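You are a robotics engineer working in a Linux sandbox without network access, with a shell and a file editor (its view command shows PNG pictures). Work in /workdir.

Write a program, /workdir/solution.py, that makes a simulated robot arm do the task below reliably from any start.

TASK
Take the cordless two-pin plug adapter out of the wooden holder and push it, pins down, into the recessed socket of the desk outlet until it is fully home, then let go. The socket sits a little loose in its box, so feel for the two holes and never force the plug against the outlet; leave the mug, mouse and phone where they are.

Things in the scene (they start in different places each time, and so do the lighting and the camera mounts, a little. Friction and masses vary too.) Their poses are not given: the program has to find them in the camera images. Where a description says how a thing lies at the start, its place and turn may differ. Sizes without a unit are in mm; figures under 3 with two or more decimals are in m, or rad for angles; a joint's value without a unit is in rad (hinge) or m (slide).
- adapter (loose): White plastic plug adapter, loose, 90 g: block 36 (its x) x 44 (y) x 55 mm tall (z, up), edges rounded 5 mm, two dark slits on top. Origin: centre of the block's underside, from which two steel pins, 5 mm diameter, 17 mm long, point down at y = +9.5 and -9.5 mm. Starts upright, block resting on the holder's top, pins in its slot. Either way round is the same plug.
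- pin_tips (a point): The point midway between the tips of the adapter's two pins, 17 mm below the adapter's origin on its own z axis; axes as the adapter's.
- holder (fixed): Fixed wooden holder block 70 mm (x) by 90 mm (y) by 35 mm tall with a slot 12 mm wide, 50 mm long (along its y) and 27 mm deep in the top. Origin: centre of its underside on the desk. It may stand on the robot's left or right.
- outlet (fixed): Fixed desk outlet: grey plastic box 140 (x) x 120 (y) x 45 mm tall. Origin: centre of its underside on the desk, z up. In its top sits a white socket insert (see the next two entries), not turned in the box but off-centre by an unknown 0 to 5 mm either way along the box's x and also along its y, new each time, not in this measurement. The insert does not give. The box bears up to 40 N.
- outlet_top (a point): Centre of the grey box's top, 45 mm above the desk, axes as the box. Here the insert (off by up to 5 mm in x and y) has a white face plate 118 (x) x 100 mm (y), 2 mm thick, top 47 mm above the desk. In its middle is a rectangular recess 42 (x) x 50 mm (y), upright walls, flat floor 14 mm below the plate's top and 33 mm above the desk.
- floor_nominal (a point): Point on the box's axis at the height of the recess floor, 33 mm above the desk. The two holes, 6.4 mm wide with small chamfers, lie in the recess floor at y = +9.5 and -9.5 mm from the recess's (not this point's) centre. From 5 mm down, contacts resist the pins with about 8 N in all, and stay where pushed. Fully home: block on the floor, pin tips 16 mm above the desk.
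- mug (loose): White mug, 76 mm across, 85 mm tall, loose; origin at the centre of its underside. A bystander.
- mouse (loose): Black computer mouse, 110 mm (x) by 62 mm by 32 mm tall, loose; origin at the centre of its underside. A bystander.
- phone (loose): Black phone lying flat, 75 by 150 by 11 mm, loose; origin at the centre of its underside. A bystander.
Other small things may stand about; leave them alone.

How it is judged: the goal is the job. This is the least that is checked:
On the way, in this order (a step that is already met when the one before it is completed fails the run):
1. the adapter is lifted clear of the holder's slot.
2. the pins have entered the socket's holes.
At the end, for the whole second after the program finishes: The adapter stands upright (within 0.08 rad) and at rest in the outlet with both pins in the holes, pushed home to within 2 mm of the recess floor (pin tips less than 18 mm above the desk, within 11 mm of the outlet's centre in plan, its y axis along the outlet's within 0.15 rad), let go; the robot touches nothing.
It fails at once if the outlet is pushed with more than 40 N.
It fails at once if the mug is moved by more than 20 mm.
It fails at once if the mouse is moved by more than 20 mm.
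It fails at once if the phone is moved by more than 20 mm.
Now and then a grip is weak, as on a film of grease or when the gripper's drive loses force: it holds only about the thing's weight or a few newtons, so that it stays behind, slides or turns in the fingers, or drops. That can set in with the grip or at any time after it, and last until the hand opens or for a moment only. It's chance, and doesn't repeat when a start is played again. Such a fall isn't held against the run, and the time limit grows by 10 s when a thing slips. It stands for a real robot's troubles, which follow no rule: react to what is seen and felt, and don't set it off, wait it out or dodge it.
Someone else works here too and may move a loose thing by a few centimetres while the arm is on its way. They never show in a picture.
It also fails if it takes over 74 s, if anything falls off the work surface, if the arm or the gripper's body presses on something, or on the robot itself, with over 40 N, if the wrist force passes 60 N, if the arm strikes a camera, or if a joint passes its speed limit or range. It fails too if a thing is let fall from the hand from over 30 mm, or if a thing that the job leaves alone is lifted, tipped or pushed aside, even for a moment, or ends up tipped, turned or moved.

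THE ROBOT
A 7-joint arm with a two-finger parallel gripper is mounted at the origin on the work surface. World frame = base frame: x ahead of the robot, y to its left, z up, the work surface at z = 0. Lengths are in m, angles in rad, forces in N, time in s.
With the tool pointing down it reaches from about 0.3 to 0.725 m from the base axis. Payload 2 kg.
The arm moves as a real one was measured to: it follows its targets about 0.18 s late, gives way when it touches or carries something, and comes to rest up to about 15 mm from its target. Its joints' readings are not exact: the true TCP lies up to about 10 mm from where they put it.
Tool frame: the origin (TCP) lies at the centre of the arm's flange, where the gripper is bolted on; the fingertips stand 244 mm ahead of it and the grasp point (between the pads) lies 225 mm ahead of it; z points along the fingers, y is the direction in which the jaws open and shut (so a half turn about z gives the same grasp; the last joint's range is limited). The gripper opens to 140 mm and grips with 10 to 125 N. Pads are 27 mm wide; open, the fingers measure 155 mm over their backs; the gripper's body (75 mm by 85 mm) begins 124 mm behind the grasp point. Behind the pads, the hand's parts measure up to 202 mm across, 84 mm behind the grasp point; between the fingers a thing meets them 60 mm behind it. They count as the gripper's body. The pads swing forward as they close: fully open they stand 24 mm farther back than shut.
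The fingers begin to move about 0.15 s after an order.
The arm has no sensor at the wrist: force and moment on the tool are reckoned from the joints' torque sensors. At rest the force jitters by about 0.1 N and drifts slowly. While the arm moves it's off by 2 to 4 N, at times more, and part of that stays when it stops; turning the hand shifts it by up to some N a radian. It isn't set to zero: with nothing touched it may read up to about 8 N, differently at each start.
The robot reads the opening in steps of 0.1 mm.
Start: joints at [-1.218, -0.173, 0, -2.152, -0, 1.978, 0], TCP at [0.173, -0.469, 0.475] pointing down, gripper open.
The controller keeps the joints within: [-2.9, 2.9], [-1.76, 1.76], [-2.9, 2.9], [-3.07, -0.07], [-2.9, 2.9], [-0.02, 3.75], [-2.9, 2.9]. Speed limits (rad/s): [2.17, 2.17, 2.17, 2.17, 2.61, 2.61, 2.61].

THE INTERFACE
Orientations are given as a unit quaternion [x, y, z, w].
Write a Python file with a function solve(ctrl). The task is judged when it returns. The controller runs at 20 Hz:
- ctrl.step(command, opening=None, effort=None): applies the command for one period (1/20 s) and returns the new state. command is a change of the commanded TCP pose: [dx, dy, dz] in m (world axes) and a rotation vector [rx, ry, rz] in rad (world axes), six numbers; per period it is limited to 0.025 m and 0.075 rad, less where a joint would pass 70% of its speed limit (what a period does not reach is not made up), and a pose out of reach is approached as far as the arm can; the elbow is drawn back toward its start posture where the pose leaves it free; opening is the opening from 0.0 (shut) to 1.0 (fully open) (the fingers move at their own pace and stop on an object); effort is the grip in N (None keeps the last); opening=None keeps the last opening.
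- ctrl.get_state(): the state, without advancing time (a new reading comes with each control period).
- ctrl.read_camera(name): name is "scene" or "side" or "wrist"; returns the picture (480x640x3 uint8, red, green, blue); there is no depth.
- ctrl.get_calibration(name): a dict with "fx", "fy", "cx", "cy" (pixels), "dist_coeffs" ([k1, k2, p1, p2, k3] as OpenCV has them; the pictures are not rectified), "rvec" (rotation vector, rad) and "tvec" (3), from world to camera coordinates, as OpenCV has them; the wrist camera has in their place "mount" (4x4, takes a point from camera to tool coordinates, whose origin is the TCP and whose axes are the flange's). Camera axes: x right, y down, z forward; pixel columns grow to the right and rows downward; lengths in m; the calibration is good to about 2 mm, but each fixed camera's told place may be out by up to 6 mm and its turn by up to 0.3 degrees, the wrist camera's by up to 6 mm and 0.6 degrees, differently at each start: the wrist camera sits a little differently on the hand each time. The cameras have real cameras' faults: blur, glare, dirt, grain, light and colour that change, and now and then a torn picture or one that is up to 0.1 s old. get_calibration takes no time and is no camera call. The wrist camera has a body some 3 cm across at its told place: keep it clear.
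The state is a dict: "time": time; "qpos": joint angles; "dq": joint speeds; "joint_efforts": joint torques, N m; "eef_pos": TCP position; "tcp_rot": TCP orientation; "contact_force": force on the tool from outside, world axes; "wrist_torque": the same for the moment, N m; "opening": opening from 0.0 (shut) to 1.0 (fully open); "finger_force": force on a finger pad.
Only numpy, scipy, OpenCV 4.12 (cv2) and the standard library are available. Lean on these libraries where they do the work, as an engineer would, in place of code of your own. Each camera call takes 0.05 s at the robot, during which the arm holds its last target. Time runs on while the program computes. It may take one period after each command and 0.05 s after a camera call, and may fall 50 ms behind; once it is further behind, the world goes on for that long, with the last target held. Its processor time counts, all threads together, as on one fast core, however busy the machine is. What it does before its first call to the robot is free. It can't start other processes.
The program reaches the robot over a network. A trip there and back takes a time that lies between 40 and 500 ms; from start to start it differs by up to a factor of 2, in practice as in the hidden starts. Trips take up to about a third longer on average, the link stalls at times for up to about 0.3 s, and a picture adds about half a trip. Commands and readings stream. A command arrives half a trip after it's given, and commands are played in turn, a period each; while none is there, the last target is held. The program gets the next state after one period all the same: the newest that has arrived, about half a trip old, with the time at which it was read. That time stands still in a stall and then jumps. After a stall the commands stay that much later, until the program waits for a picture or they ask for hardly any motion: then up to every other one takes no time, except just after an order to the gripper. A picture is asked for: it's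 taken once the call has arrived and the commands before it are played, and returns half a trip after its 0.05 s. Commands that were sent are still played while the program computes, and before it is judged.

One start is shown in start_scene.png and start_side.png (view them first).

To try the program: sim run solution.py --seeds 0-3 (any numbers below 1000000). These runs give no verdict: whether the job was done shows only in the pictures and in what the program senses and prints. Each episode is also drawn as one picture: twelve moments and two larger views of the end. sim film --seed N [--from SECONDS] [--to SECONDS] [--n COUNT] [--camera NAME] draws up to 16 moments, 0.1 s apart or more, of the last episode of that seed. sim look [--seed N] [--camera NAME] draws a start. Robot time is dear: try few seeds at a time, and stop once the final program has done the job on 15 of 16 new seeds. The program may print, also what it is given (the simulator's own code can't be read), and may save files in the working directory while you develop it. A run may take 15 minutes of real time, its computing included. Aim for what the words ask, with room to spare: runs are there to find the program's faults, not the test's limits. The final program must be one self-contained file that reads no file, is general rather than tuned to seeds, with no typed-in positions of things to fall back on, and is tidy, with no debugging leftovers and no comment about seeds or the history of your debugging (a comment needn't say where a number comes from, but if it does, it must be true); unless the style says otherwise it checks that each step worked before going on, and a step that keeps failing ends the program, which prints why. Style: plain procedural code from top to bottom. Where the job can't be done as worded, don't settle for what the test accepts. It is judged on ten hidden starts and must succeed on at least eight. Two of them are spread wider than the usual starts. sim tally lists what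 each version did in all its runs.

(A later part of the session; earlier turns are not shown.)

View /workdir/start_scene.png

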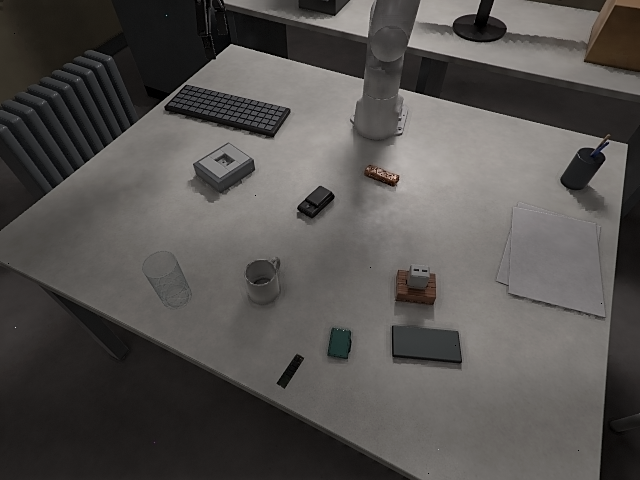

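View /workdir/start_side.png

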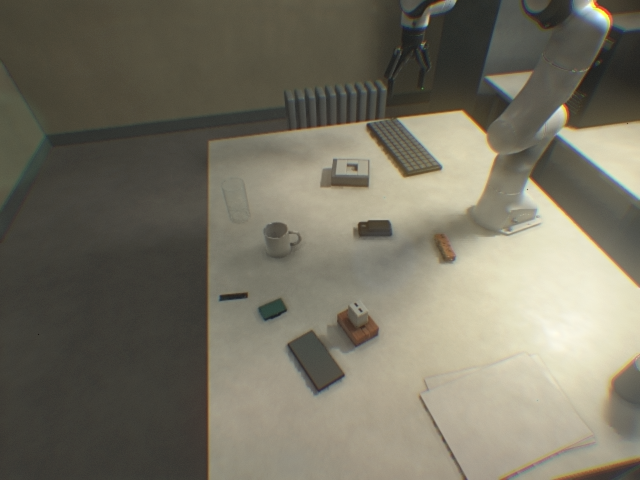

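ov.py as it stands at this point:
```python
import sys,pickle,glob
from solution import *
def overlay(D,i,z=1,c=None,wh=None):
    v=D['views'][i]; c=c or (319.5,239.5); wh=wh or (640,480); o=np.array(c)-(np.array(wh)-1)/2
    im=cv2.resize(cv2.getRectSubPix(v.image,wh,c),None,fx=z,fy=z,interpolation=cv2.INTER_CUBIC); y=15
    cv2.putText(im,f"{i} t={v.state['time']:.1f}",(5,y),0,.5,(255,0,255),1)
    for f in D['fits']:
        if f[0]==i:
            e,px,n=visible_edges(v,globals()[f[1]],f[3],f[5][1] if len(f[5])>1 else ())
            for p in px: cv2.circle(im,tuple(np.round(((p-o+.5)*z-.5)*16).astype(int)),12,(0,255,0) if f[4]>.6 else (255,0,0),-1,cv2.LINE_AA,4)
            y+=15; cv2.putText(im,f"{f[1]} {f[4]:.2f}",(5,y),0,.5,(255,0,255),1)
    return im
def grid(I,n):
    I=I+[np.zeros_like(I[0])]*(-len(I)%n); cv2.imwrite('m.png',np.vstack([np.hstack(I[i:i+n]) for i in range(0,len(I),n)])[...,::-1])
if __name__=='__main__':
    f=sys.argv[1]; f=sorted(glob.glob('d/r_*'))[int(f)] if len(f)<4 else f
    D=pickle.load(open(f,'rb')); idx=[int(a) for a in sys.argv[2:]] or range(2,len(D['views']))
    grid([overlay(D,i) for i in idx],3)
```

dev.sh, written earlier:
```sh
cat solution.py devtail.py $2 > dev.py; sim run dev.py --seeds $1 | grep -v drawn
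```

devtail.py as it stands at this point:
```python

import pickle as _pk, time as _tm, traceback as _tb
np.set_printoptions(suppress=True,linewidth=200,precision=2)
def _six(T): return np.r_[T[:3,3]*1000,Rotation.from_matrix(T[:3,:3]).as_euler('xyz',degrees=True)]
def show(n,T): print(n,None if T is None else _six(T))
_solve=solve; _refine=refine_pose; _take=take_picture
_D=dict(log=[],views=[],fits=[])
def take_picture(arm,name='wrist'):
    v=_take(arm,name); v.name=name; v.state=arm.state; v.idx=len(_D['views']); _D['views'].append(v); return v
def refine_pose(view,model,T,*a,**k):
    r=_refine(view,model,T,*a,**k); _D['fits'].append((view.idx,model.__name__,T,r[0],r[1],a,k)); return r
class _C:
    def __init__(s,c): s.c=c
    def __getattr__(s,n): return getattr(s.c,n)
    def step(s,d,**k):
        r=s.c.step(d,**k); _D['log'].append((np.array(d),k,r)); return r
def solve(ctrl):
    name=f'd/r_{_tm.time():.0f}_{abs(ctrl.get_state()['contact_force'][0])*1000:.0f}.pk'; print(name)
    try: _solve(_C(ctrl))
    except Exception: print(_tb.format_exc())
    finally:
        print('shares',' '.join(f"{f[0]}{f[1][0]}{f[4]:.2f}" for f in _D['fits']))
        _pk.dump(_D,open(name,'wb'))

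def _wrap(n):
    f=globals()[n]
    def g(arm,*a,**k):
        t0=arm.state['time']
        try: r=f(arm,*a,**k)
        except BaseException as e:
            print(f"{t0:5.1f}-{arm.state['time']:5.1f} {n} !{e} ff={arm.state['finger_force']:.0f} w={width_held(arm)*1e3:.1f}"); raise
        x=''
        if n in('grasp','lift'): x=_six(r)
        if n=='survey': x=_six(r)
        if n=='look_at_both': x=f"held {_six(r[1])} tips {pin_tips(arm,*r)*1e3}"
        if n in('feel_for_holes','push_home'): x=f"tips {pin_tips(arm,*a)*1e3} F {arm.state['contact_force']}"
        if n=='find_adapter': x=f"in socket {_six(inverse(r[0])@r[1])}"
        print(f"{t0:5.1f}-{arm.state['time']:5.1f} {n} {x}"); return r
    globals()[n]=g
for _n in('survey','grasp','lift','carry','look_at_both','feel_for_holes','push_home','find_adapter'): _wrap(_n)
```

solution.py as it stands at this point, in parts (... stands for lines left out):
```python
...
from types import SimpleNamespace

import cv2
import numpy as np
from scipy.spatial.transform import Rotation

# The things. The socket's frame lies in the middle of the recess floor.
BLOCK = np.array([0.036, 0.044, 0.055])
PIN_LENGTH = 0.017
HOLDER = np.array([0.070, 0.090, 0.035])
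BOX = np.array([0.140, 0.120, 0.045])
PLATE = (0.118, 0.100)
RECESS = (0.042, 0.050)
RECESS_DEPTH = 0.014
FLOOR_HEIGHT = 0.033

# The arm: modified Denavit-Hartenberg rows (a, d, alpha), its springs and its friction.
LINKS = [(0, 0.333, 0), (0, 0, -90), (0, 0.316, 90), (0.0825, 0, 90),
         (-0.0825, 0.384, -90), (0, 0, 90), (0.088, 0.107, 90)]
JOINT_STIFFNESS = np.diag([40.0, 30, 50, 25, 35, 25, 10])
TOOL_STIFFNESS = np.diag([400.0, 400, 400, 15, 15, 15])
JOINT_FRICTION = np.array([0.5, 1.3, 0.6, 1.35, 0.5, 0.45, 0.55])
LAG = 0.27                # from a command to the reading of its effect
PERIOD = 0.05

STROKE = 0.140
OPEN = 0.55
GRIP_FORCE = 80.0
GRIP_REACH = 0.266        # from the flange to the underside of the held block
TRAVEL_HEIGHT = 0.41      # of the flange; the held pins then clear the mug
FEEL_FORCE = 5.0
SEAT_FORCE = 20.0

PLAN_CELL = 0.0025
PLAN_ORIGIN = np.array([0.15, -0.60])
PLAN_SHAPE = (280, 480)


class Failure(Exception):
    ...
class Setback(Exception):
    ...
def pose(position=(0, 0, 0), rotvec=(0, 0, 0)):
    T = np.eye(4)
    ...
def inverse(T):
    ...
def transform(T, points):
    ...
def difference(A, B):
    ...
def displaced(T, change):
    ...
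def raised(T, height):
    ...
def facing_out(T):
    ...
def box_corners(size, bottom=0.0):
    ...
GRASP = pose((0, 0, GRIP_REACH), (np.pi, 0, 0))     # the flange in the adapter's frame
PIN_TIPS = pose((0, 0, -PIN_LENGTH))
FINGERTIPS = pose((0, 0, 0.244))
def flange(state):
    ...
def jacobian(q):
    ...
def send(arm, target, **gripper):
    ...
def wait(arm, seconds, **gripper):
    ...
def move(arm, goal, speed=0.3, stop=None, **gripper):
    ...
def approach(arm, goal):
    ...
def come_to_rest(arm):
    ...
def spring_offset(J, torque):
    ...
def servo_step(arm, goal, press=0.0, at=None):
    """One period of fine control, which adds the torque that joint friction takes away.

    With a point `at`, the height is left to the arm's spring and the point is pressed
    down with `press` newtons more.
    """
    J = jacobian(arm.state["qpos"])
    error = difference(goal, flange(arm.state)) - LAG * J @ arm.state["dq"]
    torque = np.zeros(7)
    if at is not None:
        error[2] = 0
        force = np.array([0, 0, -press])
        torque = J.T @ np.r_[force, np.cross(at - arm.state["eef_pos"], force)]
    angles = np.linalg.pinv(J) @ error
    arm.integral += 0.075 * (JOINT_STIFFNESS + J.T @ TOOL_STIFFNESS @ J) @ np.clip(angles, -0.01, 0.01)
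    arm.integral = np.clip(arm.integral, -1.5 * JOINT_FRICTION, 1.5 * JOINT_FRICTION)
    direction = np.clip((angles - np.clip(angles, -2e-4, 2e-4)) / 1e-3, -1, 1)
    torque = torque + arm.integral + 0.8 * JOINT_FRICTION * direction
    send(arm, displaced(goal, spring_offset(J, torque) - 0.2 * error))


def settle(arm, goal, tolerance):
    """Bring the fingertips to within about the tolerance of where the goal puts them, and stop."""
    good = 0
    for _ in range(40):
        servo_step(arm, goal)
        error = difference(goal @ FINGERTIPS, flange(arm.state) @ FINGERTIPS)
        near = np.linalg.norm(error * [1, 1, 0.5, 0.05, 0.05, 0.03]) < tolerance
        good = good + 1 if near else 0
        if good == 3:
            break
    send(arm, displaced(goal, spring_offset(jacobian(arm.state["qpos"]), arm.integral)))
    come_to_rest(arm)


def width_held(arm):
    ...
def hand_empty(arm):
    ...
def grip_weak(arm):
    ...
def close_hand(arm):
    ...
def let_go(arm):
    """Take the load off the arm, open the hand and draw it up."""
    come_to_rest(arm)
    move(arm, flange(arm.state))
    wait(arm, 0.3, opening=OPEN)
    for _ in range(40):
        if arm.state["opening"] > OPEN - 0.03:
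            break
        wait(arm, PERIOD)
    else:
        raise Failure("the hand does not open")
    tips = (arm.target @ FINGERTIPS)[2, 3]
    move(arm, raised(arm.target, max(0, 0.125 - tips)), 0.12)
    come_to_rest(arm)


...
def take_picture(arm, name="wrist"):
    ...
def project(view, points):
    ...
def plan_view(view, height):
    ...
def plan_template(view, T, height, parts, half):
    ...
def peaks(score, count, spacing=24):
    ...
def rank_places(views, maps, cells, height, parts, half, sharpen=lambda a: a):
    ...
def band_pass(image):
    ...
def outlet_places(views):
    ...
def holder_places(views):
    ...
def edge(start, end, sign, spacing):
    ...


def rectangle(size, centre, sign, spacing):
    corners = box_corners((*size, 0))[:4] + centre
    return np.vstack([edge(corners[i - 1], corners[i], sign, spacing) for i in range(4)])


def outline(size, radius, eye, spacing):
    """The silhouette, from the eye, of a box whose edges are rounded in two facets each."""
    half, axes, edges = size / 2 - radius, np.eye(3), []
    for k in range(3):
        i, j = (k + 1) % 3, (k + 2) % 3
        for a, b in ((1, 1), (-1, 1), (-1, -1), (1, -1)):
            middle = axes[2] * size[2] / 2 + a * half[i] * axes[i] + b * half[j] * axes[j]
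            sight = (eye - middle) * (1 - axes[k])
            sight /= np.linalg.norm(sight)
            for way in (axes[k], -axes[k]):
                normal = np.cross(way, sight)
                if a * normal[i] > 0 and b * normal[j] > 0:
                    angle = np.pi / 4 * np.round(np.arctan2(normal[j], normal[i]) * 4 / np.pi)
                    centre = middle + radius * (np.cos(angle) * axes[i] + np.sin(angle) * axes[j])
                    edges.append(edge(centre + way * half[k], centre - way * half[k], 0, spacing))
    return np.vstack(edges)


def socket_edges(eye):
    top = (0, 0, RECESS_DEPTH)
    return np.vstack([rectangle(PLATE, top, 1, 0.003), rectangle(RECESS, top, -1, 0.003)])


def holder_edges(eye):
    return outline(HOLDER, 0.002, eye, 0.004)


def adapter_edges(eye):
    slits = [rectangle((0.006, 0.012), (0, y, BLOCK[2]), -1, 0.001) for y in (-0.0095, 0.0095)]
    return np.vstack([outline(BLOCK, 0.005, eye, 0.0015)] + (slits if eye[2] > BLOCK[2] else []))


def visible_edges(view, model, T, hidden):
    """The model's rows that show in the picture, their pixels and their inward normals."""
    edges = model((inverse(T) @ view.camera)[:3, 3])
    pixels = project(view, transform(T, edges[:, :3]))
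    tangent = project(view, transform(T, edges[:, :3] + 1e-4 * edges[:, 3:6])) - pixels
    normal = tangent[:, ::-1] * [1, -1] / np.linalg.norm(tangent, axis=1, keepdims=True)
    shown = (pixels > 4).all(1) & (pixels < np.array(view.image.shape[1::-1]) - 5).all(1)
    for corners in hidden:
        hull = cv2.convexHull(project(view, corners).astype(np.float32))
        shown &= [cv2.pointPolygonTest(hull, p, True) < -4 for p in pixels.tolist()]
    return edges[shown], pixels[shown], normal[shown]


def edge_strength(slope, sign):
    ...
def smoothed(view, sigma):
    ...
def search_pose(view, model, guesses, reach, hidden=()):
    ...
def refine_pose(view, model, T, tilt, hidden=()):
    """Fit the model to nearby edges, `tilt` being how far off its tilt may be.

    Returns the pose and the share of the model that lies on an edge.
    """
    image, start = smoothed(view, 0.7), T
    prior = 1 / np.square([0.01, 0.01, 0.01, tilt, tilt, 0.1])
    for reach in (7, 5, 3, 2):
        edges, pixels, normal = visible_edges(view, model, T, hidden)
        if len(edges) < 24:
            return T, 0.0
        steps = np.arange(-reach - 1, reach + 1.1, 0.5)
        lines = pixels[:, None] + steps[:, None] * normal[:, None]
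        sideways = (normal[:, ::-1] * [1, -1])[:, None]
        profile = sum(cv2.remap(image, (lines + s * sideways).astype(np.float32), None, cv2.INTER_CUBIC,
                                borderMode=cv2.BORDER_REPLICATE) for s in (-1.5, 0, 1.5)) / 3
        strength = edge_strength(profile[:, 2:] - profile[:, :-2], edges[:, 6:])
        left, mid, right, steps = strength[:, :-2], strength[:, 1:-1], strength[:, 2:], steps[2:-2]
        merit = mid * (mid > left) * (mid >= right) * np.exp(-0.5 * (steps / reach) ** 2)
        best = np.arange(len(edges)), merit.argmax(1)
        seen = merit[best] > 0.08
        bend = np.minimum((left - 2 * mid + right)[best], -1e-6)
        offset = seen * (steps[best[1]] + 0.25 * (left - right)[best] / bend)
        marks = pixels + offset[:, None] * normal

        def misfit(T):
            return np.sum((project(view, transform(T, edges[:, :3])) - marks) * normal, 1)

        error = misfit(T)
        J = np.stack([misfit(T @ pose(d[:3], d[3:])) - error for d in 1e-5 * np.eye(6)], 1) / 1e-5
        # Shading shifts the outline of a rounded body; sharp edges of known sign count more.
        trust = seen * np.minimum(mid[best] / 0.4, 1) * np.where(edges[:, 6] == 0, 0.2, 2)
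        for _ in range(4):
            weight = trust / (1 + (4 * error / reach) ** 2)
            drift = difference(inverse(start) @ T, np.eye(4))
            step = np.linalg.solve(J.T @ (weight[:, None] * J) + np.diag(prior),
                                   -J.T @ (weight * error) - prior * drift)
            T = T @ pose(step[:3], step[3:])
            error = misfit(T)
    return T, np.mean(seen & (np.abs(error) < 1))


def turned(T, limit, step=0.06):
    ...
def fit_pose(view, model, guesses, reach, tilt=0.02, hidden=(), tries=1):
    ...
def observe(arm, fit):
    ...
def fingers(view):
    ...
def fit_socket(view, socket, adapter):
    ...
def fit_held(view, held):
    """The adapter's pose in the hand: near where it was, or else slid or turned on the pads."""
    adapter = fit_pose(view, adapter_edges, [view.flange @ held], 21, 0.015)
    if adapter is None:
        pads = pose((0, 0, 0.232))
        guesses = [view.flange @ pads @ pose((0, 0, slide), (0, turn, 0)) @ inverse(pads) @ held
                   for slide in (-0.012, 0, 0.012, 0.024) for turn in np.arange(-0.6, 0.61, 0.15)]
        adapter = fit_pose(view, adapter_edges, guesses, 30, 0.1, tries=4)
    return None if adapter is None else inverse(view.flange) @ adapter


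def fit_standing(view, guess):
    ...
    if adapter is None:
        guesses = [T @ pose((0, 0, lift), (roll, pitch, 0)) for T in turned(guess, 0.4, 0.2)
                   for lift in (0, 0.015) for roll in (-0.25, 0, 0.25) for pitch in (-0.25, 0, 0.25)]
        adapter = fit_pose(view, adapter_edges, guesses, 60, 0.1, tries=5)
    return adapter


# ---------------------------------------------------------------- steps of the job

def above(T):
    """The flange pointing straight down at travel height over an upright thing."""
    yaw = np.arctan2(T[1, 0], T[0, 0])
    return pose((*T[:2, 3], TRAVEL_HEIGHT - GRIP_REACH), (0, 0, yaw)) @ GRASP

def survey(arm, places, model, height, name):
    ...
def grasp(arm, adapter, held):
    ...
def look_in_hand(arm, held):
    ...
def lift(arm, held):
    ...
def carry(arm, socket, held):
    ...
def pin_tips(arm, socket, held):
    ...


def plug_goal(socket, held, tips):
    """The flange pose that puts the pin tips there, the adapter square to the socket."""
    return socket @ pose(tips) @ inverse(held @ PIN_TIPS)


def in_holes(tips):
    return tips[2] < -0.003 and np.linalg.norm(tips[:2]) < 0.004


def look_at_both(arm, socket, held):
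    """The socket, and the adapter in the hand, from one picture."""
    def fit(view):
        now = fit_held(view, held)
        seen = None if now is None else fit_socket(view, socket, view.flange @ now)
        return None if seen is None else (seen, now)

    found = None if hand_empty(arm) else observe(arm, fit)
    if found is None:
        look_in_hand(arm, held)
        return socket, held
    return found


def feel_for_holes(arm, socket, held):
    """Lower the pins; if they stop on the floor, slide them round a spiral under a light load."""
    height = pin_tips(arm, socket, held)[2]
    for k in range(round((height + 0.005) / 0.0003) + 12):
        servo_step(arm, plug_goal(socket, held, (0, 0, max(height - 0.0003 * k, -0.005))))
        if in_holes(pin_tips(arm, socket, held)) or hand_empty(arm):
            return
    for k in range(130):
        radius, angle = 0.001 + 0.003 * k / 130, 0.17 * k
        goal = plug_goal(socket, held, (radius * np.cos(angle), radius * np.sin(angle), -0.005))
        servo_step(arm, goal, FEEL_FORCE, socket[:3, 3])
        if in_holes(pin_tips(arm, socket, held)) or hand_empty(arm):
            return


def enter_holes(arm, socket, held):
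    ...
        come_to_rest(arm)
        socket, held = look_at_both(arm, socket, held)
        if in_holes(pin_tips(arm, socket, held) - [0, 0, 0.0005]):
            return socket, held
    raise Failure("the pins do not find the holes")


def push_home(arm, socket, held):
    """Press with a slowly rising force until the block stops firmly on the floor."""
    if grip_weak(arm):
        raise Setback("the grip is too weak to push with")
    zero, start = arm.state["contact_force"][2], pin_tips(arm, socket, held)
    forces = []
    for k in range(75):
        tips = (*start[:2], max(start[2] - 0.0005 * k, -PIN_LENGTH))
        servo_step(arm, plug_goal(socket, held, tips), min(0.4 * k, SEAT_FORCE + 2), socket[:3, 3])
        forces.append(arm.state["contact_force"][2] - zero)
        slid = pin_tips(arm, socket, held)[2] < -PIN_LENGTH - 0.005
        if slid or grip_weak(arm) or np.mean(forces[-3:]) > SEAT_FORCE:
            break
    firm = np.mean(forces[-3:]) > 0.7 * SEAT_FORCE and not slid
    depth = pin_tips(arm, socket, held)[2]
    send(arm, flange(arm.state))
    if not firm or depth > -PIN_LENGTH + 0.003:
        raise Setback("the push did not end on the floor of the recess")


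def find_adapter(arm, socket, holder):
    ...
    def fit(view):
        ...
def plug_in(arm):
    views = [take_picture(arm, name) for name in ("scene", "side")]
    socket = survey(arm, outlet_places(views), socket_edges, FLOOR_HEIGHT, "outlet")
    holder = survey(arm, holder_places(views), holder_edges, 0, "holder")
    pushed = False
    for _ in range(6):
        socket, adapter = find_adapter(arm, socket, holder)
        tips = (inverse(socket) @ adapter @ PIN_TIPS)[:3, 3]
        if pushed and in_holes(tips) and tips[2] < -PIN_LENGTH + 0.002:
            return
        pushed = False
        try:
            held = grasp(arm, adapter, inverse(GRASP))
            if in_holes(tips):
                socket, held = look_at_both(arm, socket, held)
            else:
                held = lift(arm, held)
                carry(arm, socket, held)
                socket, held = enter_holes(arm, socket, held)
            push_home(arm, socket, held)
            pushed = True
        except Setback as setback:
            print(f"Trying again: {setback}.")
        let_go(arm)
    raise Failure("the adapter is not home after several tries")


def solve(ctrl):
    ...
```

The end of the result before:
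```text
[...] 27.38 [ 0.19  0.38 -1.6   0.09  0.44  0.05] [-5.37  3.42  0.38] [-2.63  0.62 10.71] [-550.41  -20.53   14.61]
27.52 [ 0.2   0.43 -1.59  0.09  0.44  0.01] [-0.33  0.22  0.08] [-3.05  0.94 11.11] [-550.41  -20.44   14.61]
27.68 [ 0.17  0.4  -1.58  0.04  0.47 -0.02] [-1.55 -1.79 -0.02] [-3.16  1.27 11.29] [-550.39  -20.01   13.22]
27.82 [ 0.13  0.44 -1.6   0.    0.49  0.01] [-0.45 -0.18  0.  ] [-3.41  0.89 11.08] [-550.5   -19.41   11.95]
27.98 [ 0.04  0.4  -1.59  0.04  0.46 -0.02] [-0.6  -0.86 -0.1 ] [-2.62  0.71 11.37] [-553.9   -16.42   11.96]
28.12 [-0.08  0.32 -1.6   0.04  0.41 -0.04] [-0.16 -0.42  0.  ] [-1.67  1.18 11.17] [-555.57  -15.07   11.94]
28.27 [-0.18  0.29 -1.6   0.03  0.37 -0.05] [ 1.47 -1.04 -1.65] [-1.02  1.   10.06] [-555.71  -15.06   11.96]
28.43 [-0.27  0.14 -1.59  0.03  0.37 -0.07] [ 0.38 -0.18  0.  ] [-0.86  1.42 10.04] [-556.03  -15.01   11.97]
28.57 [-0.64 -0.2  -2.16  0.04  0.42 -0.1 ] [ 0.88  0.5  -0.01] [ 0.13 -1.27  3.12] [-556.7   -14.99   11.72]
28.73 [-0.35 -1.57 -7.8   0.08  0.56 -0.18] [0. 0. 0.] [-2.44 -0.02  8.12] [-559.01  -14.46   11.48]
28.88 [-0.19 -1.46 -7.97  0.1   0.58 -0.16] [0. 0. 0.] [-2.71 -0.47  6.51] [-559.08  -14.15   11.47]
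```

```bash
cd /workdir; python3 - <<'E'
s=open('solution.py').read()
def rep(a,b):
    global s
    assert s.count(a)==1,a
    s=s.replace(a,b)
rep('''    good = 0
    for _ in range(40):
        servo_step(arm, goal)
''','''    rest, good = difference(flange(arm.state), goal), 0
    for k in range(45):
        servo_step(arm, displaced(goal, rest * max(0, 1 - (k + 1) / 8)))
''')
rep("np.clip(angles, -0.01, 0.01)","np.clip(angles, -0.007, 0.007)")
rep("prior = 1 / np.square([0.01, 0.01, 0.01, tilt, tilt, 0.1])","prior = 1 / np.square([0.01, 0.01, 0.01, *np.broadcast_to(tilt, 2), 0.1])")
rep("`tilt` being how far off its tilt may be.","`tilt` being how far off its roll and pitch may be.")
rep('''    adapter = fit_pose(view, adapter_edges, [view.flange @ held], 21, 0.015)
    if adapter is None:
''','''    tilt = np.where(np.abs(held[1, :2]) > 0.7, 0.015, 0.001)    # the pads leave one axis free
    adapter = fit_pose(view, adapter_edges, [view.flange @ held], 24, tilt)
    if adapter is None:
''')
rep("adapter = fit_pose(view, adapter_edges, guesses, 30, 0.1, tries=4)","adapter = fit_pose(view, adapter_edges, guesses, 30, 5 * tilt, tries=4)")
rep('''        now = fit_held(view, held)
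        seen = None if now is None else fit_socket(view, socket, view.flange @ now)
        return None if seen is None else (seen, now)
''','''        now = fit_held(view, held)
        seen = None if now is None else fit_socket(view, socket, view.flange @ now)
        if seen is None:
            return None
        # The white block shows poorly on the white plate: unless it has moved, the old fit is better.
        tops = project(view, np.array([transform(view.flange @ T, BLOCK * [0, 0, 1]) for T in (held, now)]))
        return seen, now if np.linalg.norm(tops[1] - tops[0]) > 1 else held
''')
a=s.index("def feel_for_holes"); b=s.index("def push_home")
s=s[:a]+'''def touch(arm, socket, held, xy):
    """Lower the pins gently; whether they sink in rather than stop on the floor."""
    height = pin_tips(arm, socket, held)[2]
    for k in range(round((height + 0.005) / 0.0003) + 10):
        servo_step(arm, plug_goal(socket, held, (*xy, max(height - 0.0003 * k, -0.005))))
        if in_holes(pin_tips(arm, socket, held)):
            come_to_rest(arm)
            return True
    arm.integral[:] = 0
    return False


def enter_holes(arm, socket, held):
    """From above the outlet, feel for the holes: where they are seen to be, then round about."""
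    socket, held = look_at_both(arm, socket, held)
    approach(arm, plug_goal(socket, held, (0, 0, 0.009)))
    for xy in PROBE_STEP * np.array([(0, 0), (0, -1), (0, 1), (-1, 0), (1, 0), (0, 0),
                                     (-1, -1), (1, -1), (1, 1), (-1, 1)]):
        settle(arm, plug_goal(socket, held, (*xy, 0.004)), 0.0015)
        socket, held = look_at_both(arm, socket, held)
        if np.linalg.norm(pin_tips(arm, socket, held) - (*xy, 0.004)) > 0.002:
            settle(arm, plug_goal(socket, held, (*xy, 0.004)), 0.001)
        if touch(arm, socket, held, xy):
            socket, held = look_at_both(arm, socket, held)
            if in_holes(pin_tips(arm, socket, held), 0.0025):
                return socket, held
    raise Failure("the pins do not find the holes")


'''+s[b:]
rep('''def in_holes(tips):
    return tips[2] < -0.003 and np.linalg.norm(tips[:2]) < 0.004''','''def in_holes(tips, depth=0.003):
    return tips[2] < -depth and np.linalg.norm(tips[:2]) < 0.005''')
rep("FEEL_FORCE = 5.0\n","PROBE_STEP = 0.002        # between the places at which the pins try for the holes\n")
open('solution.py','w').write(s)
E
sed -i "s/'feel_for_holes'/'touch'/g; s/pin_tips(arm,\*a)/pin_tips(arm,*a[:2])/" devtail.py
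cat > t_bias.py <<'E'
PIN_TIPS = pose((0.0018, 0.0018, -PIN_LENGTH))
E
cat > t_drop.py <<'E'
def carry(arm, socket, held):
    r=np.random.default_rng(int(abs(arm.state['contact_force'][0])*1e6)); n=[r.integers(8,28)]
    move(arm, raised(arm.target, TRAVEL_HEIGHT - flange(arm.state)[2, 3]))
    def stop():
        n[0]-=1
        if n[0]==0: send(arm,arm.target,opening=0.42)
        return n[0]<-8
    move(arm, plug_goal(socket, held, (0, 0, 0.095)), stop=stop)
    come_to_rest(arm); wait(arm,.5,opening=1.0)
    move(arm,raised(arm.target,.1)); come_to_rest(arm)
    for c in('wrist','scene','side'): take_picture(arm,c)
    raise Failure('drop test')
E
mv d/r_* old; sh dev.sh 15 t_bias.py; sh dev.sh 18-21 t_drop.py | grep -v 'survey\|grasp\|lift\|find_'
```

```text
seed 15: ran (58.03 s, 1.78 s of it while the program computed)
  peaks (forces smoothed over 0.04 s; joint_speed as a share of its limit): {'wrist_N': 20.23, 'joint_speed': 0.3}
  printed:
    d/r_1799216732_310.pk
      0.2-  3.3 survey [ 509.89 -337.9    41.77   -1.01   -0.63   -9.09]
      3.3-  6.9 survey [599.41 114.29   7.69  -0.29  -0.26 -26.42]
      6.9-  7.0 find_adapter in socket [ 16.51 465.32   8.5    0.64   0.15 -17.22]
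      7.0- 13.2 grasp [ -2.71   6.44 266.05 179.99   0.22   0.07]
     13.2- 14.4 lift [ -2.71   6.45 266.08 179.99   0.2    0.08]
     14.4- 17.7 carry 
     17.7- 17.8 look_at_both held [ -2.71   6.45 266.08 179.99   0.2    0.08] tips [-3.8  -0.7  92.59]
     21.1- 21.2 look_at_both held [ -2.71   6.45 266.08 179.99   0.2    0.08] tips [-0.35 -3.67  3.65]
     22.3- 24.3 touch tips [ 0.95  0.26 -0.4 ] F [-2.79 -0.15  4.45]
     25.8- 25.9 look_at_both held [ -2.71   6.45 266.08 179.99   0.2    0.08] tips [ 0.5  -0.39  3.16]
     25.9- 27.7 touch tips [ 0.65 -1.6  -0.13] F [-2.73  0.57  6.24]
     29.6- 29.8 look_at_both held [ -2.71   6.45 266.08 179.99   0.2    0.08] tips [0.32 2.57 3.06]
     29.8- 31.7 touch tips [-0.31  1.57 -0.5 ] F [-3.84  1.16  6.12]
     32.7- 32.9 look_at_both held [ -2.71   6.45 266.08 179.99   0.2    0.08] tips [-1.62  0.31  2.96]
     32.9- 34.8 touch tips [-1.36  0.15 -0.29] F [-3.39 -0.26  6.33]
     36.1- 36.5 look_at_both held [ -2.71   6.45 266.08 179.99   0.2    0.08] tips [1.71 1.17 2.77]
     36.5- 38.3 touch tips [ 2.13  0.05 -0.45] F [-1.28 -1.09  6.54]
     39.6- 39.8 look_at_both held [ -2.71   6.45 266.08 179.99   0.2    0.08] tips [ 0.31 -0.06  3.08]
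     39.8- 41.7 touch tips [-0.08 -0.74 -0.36] F [-2.44 -0.12  6.16]
     42.8- 43.0 look_at_both held [ -2.71   6.45 266.08 179.99   0.2    0.08] tips [-2.04 -2.02  3.19]
     43.0- 44.9 touch tips [-1.34 -1.8  -0.16] F [-2.76  1.24  5.61]
     46.1- 46.3 look_at_both held [ -2.71   6.45 266.08 179.99   0.2    0.08] tips [ 2.11 -1.22  3.81]
     46.3- 48.2 touch tips [ 2.47 -1.74 -0.23] F [-3.48  1.35  5.85]
     49.6- 49.7 look_at_both held [ -2.71   6.45 266.08 179.99   0.2    0.08] tips [2.68 2.51 2.92]
     49.7- 51.2 touch tips [ 1.57  2.52 -3.4 ] F [-2.14 -2.44 -0.13]
     51.2- 51.4 look_at_both held [ -2.71   6.45 266.08 179.99   0.2    0.08] tips [ 1.63  2.28 -3.33]
     51.4- 54.1 push_home tips [  0.83   2.81 -17.82] F [-3.42  2.   22.34]
     56.4- 56.5 find_adapter in socket [-1.04  0.74 -0.17  0.18  0.76 -0.17]
    The adapter is home.
    shares 2s0.96 2s0.96 3h0.88 3h0.88 4a0.78 4a0.78 5a0.92 6a0.85 7a0.67 8a0.74 9a0.54 9a0.60 9a0.63 9a0.66 9a0.68 9s0.99 10a0.75 10s0.99 11a0.76 11s0.99 12a0.76 12s0.98 13a0.75 13s0.97 14a0.75 14s0.99 15a0.75 15s0.99 16a0.75 16s0.99 17a0.75 17s0.99 18a0.75 18s0.99 19a0.75 19s0.99 20a0.95 20a0.95 20s1.00
1 run
seed 18: ran (21.77 s, 1.08 s of it while the program computed)
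  peaks (forces smoothed over 0.04 s; joint_speed as a share of its limit): {'wrist_N': 5.8, 'joint_speed': 0.27}
  printed:
    d/r_1799216830_1549.pk
    Stopped: drop test.
    shares 2s0.97 2s0.97 3h0.89 3h0.87 4a0.95 4a0.95 5a0.98 6a0.86 7a0.89 8a0.89
seed 19: ran (21.81 s, 1.38 s of it while the program computed)
  peaks (forces smoothed over 0.04 s; joint_speed as a share of its limit): {'wrist_N': 7.29, 'joint_speed': 0.27}
  printed:
    d/r_1799216830_1893.pk
    Stopped: drop test.
    shares 2s0.99 2s0.98 3h0.84 3h0.84 4a0.93 4a0.93 5a0.96 6a0.82 7a0.77 8a0.80
seed 20: ran (21.66 s, 1.34 s of it while the program computed)
  peaks (forces smoothed over 0.04 s; joint_speed as a share of its limit): {'wrist_N': 7.94, 'joint_speed': 0.25}
  printed:
    d/r_1799216830_3152.pk
    Stopped: drop test.
    shares 2s0.99 2s0.99 3h0.83 3h0.81 4a0.86 4a0.86 5a0.92 6a0.83 7a0.76 8a0.78
seed 21: ran (21.94 s, 1.3 s of it while the program computed)
  peaks (forces smoothed over 0.04 s; joint_speed as a share of its limit): {'wrist_N': 6.21, 'joint_speed': 0.26}
  printed:
    d/r_1799216830_3073.pk
    Stopped: drop test.
    shares 2s1.00 2s1.00 3h0.87 3h0.86 4a0.96 4a0.96 5a0.96 6a0.97 7a0.83 8a0.97
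4 run
```

```bash
cd /workdir; python3 - <<'E'
from ov import *
I=[]
for f in sorted(glob.glob('d/r_*'))[1:]:
    D=pickle.load(open(f,'rb')); I+=[v.image for v in D['views'][-3:]]
grid(I,3)
E
```

View /workdir/m.png

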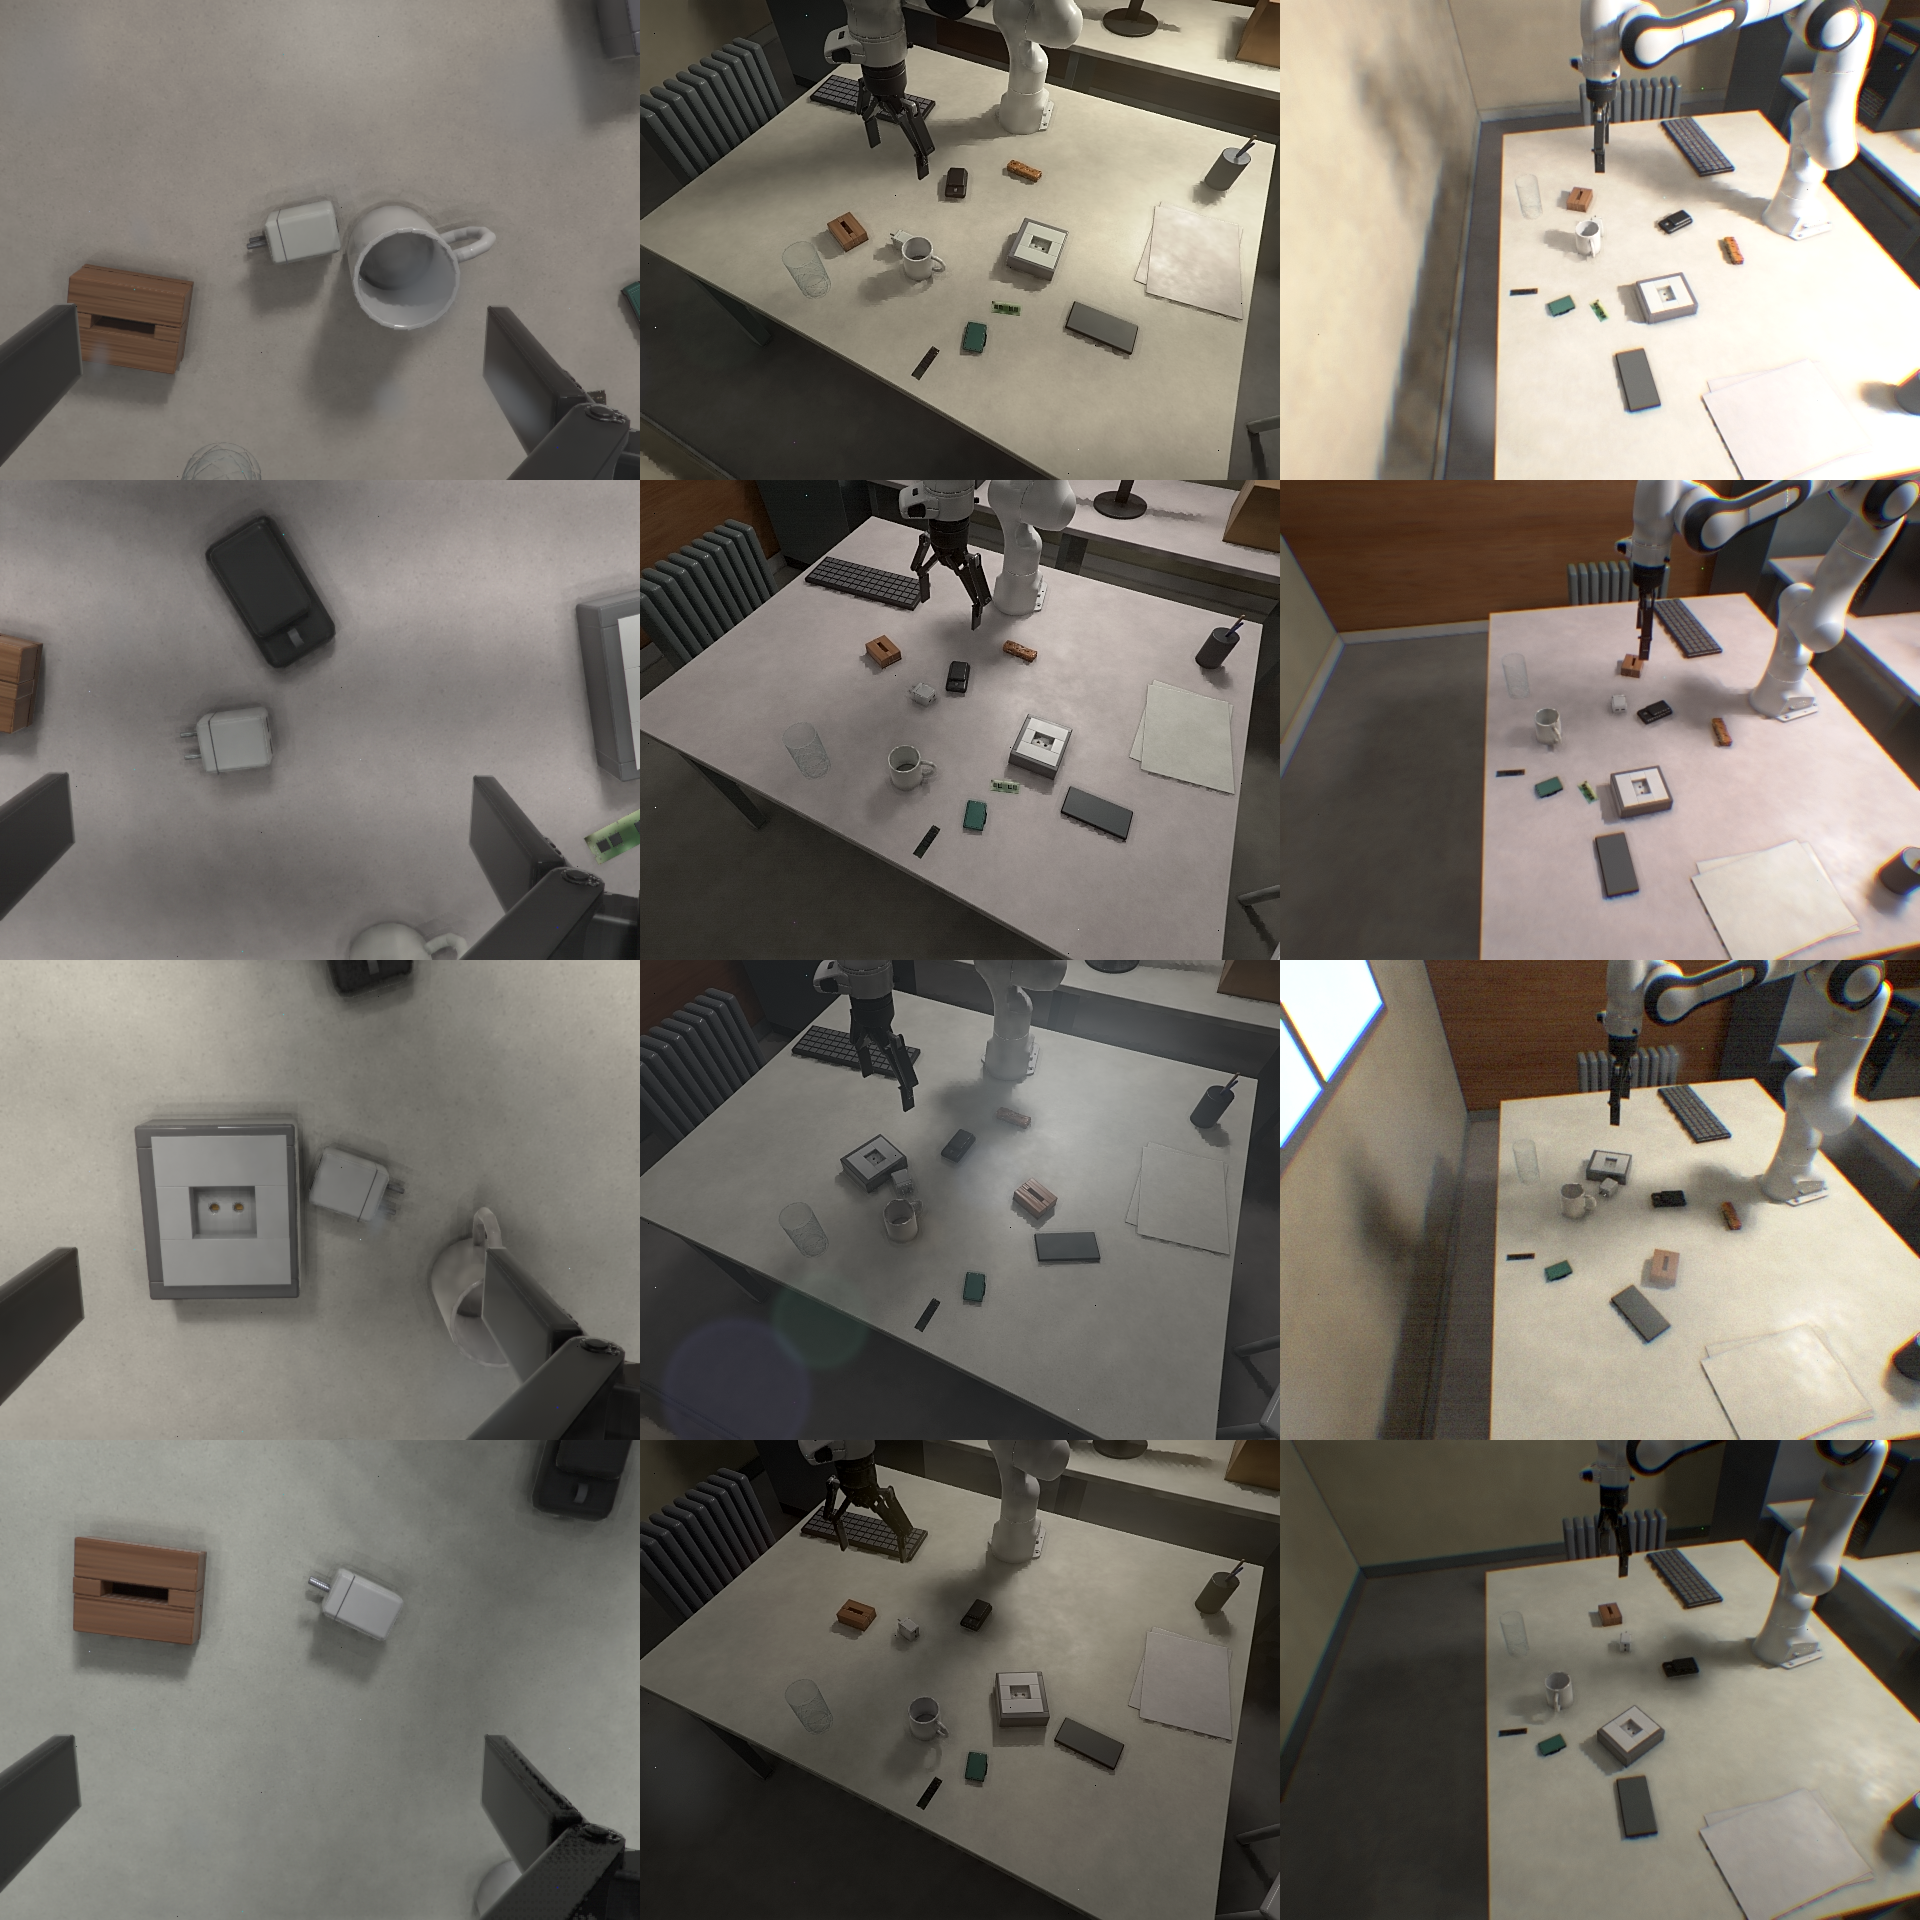

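```bash
cd /workdir; python3 - <<'E'
s=open('solution.py').read()
def rep(a,b):
    global s
    assert s.count(a)==1,a
    s=s.replace(a,b)
rep("def outline(size, radius, eye, spacing):","def outline(size, radius, eye, sign, spacing):")
rep("centre - way * half[k], 0, spacing)","centre - way * half[k], sign, spacing)")
rep("outline(HOLDER, 0.002, eye, 0.004)","outline(HOLDER, 0.002, eye, 0, 0.004)")
rep("outline(BLOCK, 0.005, eye, 0.0015)","outline(BLOCK, 0.005, eye, 0, 0.0015)")
rep('''def visible_edges(''','''def fallen_edges(eye):
    """The adapter from the side: a light block with a dark seam near its pins."""
    up = np.eye(3)[np.argmax(np.abs(eye[:2]))]
    up *= np.sign(up @ eye)
    along = np.array([0, 0, 1.0])
    across = np.cross(up, along)
    edges = [outline(BLOCK, 0.005, eye, 1, 0.002)]
    for way in (-1, 1):
        middle = up * BLOCK / 2 + along * (SEAM_HEIGHT + way * 0.0008)
        edges.append(edge(middle - way * across * 0.014, middle + way * across * 0.014, -1, 0.002))
        for y in (-0.0095, 0.0095):
            middle = np.array([0, y, -0.011]) + way * across * 0.0025
            edges.append(edge(middle + way * along * 0.005, middle - way * along * 0.005, 0, 0.002))
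    return np.vstack(edges)


def visible_edges(''')
rep("PIN_LENGTH = 0.017\n","PIN_LENGTH = 0.017\nSEAM_HEIGHT = 0.008\n")
rep("    return T, np.mean(seen & (np.abs(error) < 1))","    return T, np.average(seen & (np.abs(error) < 1), weights=1 + np.abs(edges[:, 6]))")
rep('''# ---------------------------------------------------------------- steps''','''def lying_poses(centre, headings):
    """The adapter on either of its sides, its middle over a point of a level surface."""
    return [pose(centre + [0, 0, thickness / 2], (0, 0, heading)) @ pose(rotvec=(0, np.pi / 2, 0))
            @ pose((0, 0, -BLOCK[2] / 2), (0, 0, spin))
            for thickness, spin in ((BLOCK[0], 0), (BLOCK[1], np.pi / 2)) for heading in headings]


def fit_fallen(view, centres):
    """The adapter on its side near one of the points."""
    guesses = [T for centre in centres for T in lying_poses(centre, np.radians(np.arange(0, 360, 15)))]
    return fit_pose(view, fallen_edges, guesses, 45, 0.05, fingers(view), tries=10)


# ---------------------------------------------------------------- steps''')
open('solution.py','w').write(s)
E
cat > tf.py <<'E'
from ov import *
import solution as S, time
np.set_printoptions(suppress=True,linewidth=200,precision=2)
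def six(T): return np.r_[T[:3,3]*1000,T[:3,2]]
R=S.refine_pose; I=[]
for f in sorted(glob.glob('d/r_*'))[1:5]:
    D=pickle.load(open(f,'rb')); v=D['views'][-3]; L=[]
    S.refine_pose=lambda *a:(L.append(R(*a)),L[-1])[1]
    H=[x for x in D['fits'] if x[1]=='holder_edges'][0][3]
    t=time.process_time()
    T=fit_fallen(v,[np.array([v.flange[0,3]+a,v.flange[1,3]+b,H[2,3]]) for a in(-.07,0,.07) for b in(-.07,0,.07)])
    print(f,time.process_time()-t,v.flange[:3,3],H[2,3])
    for T_,q in L: print('  ',six(T_),round(q,2))
    T,q=max(L,key=lambda l:l[1]); D['fits']=[(v.idx,'fallen_edges',T,T,q,())]
    I.append(overlay(D,v.idx,5,tuple(project(v,transform(T,np.array([0,0,.02])))),(150,150)))
grid(I,2)
E
python3 tf.py
```

View /workdir/m.png

```text
d/r_1799216830_1549.pk 4.0048181849999995 [ 0.61 -0.06  0.52] 0.009876616270488841
   [684.06  15.6   42.1   -0.3   -0.96   0.  ] 0.37
   [672.79  16.18  40.77   0.21  -0.97   0.14] 0.31
   [685.59  18.31  12.67  -0.04  -0.99   0.12] 0.37
   [693.99 -33.49  15.98  -0.37   0.92   0.15] 0.38
   [698.   -34.13  19.19  -0.52   0.84   0.13] 0.55
   [686.24  13.83  37.4   -0.33  -0.94  -0.06] 0.42
   [682.08  15.69  37.44  -0.02  -0.99   0.14] 0.3
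   [674.12  19.67  40.25   0.27  -0.96  -0.04] 0.21
   [689.2  -33.85  37.04  -0.27   0.96   0.11] 0.24
   [692.34  16.69  25.95  -0.44  -0.89   0.1 ] 0.38
d/r_1799216830_1893.pk 4.081539781 [ 0.48 -0.    0.52] 0.0029261124177940028
   [434.45  11.88  32.24   0.31  -0.95  -0.02] 0.49
   [430.62  10.83  37.3    0.3   -0.95  -0.05] 0.5
   [451.72 -40.4   30.09  -0.31   0.95   0.02] 0.49
   [457.84 -43.11  22.71  -0.19   0.98   0.02] 0.49
   [447.51 -41.55  33.72  -0.31   0.95   0.05] 0.51
   [441.79  13.3   23.13   0.31  -0.95  -0.06] 0.39
   [462.9  -41.24  22.11  -0.46   0.88   0.1 ] 0.5
   [467.36 -46.63  -1.69  -0.34   0.94   0.01] 0.54
   [457.59   0.18  28.15  -0.95  -0.31   0.04] 0.45
   [452.02 -40.29  29.83  -0.32   0.95   0.02] 0.49
d/r_1799216830_3073.pk 4.053407957000001 [ 0.54 -0.1   0.52] 0.004399496442357754
   [ 555.08 -225.51   10.04    0.42    0.9    -0.16] 0.68
   [ 550.91 -221.09   29.4     0.4     0.92   -0.08] 0.59
   [ 577.84 -173.01    6.07   -0.43   -0.87    0.25] 0.62
   [ 557.9  -228.85   -4.26    0.41    0.91   -0.09] 0.64
   [ 548.42 -181.24   43.37   -0.9     0.4    -0.15] 0.54
   [ 581.1  -179.12  -13.11   -0.4    -0.91    0.13] 0.67
   [ 557.63 -228.5    -2.41    0.4     0.91   -0.09] 0.64
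   [ 562.9  -123.52   34.47    0.03   -0.99    0.1 ] 0.23
   [ 543.72 -108.7    32.31    0.92   -0.38    0.03] 0.43
   [ 580.42 -131.16   19.27   -0.23   -0.97    0.  ] 0.24
d/r_1799216830_3152.pk 3.032554556999999 [ 0.51 -0.18  0.52] 0.006583348721036055
   [ 508.43 -180.91   40.1     0.29    0.96    0.02] 0.61
   [ 528.91 -124.68   23.62   -0.29   -0.96   -0.04] 0.59
   [ 514.67 -181.76   25.89    0.27    0.96    0.01] 0.31
   [ 533.31 -125.02   14.53   -0.29   -0.96    0.  ] 0.49
   [ 548.27 -284.28   14.93   -0.98   -0.19   -0.12] 0.35
   [ 492.75 -259.63   27.6    -0.21   -0.98   -0.01] 0.39
   [ 494.56 -277.87   37.5     0.98   -0.21    0.02] 0.46
   [ 479.53 -310.64    9.54    0.49    0.87   -0.05] 0.35
   [ 514.4  -177.     19.35    0.31    0.95    0.07] 0.49
   [ 481.4  -314.33   25.51    0.19    0.98    0.07] 0.39
```

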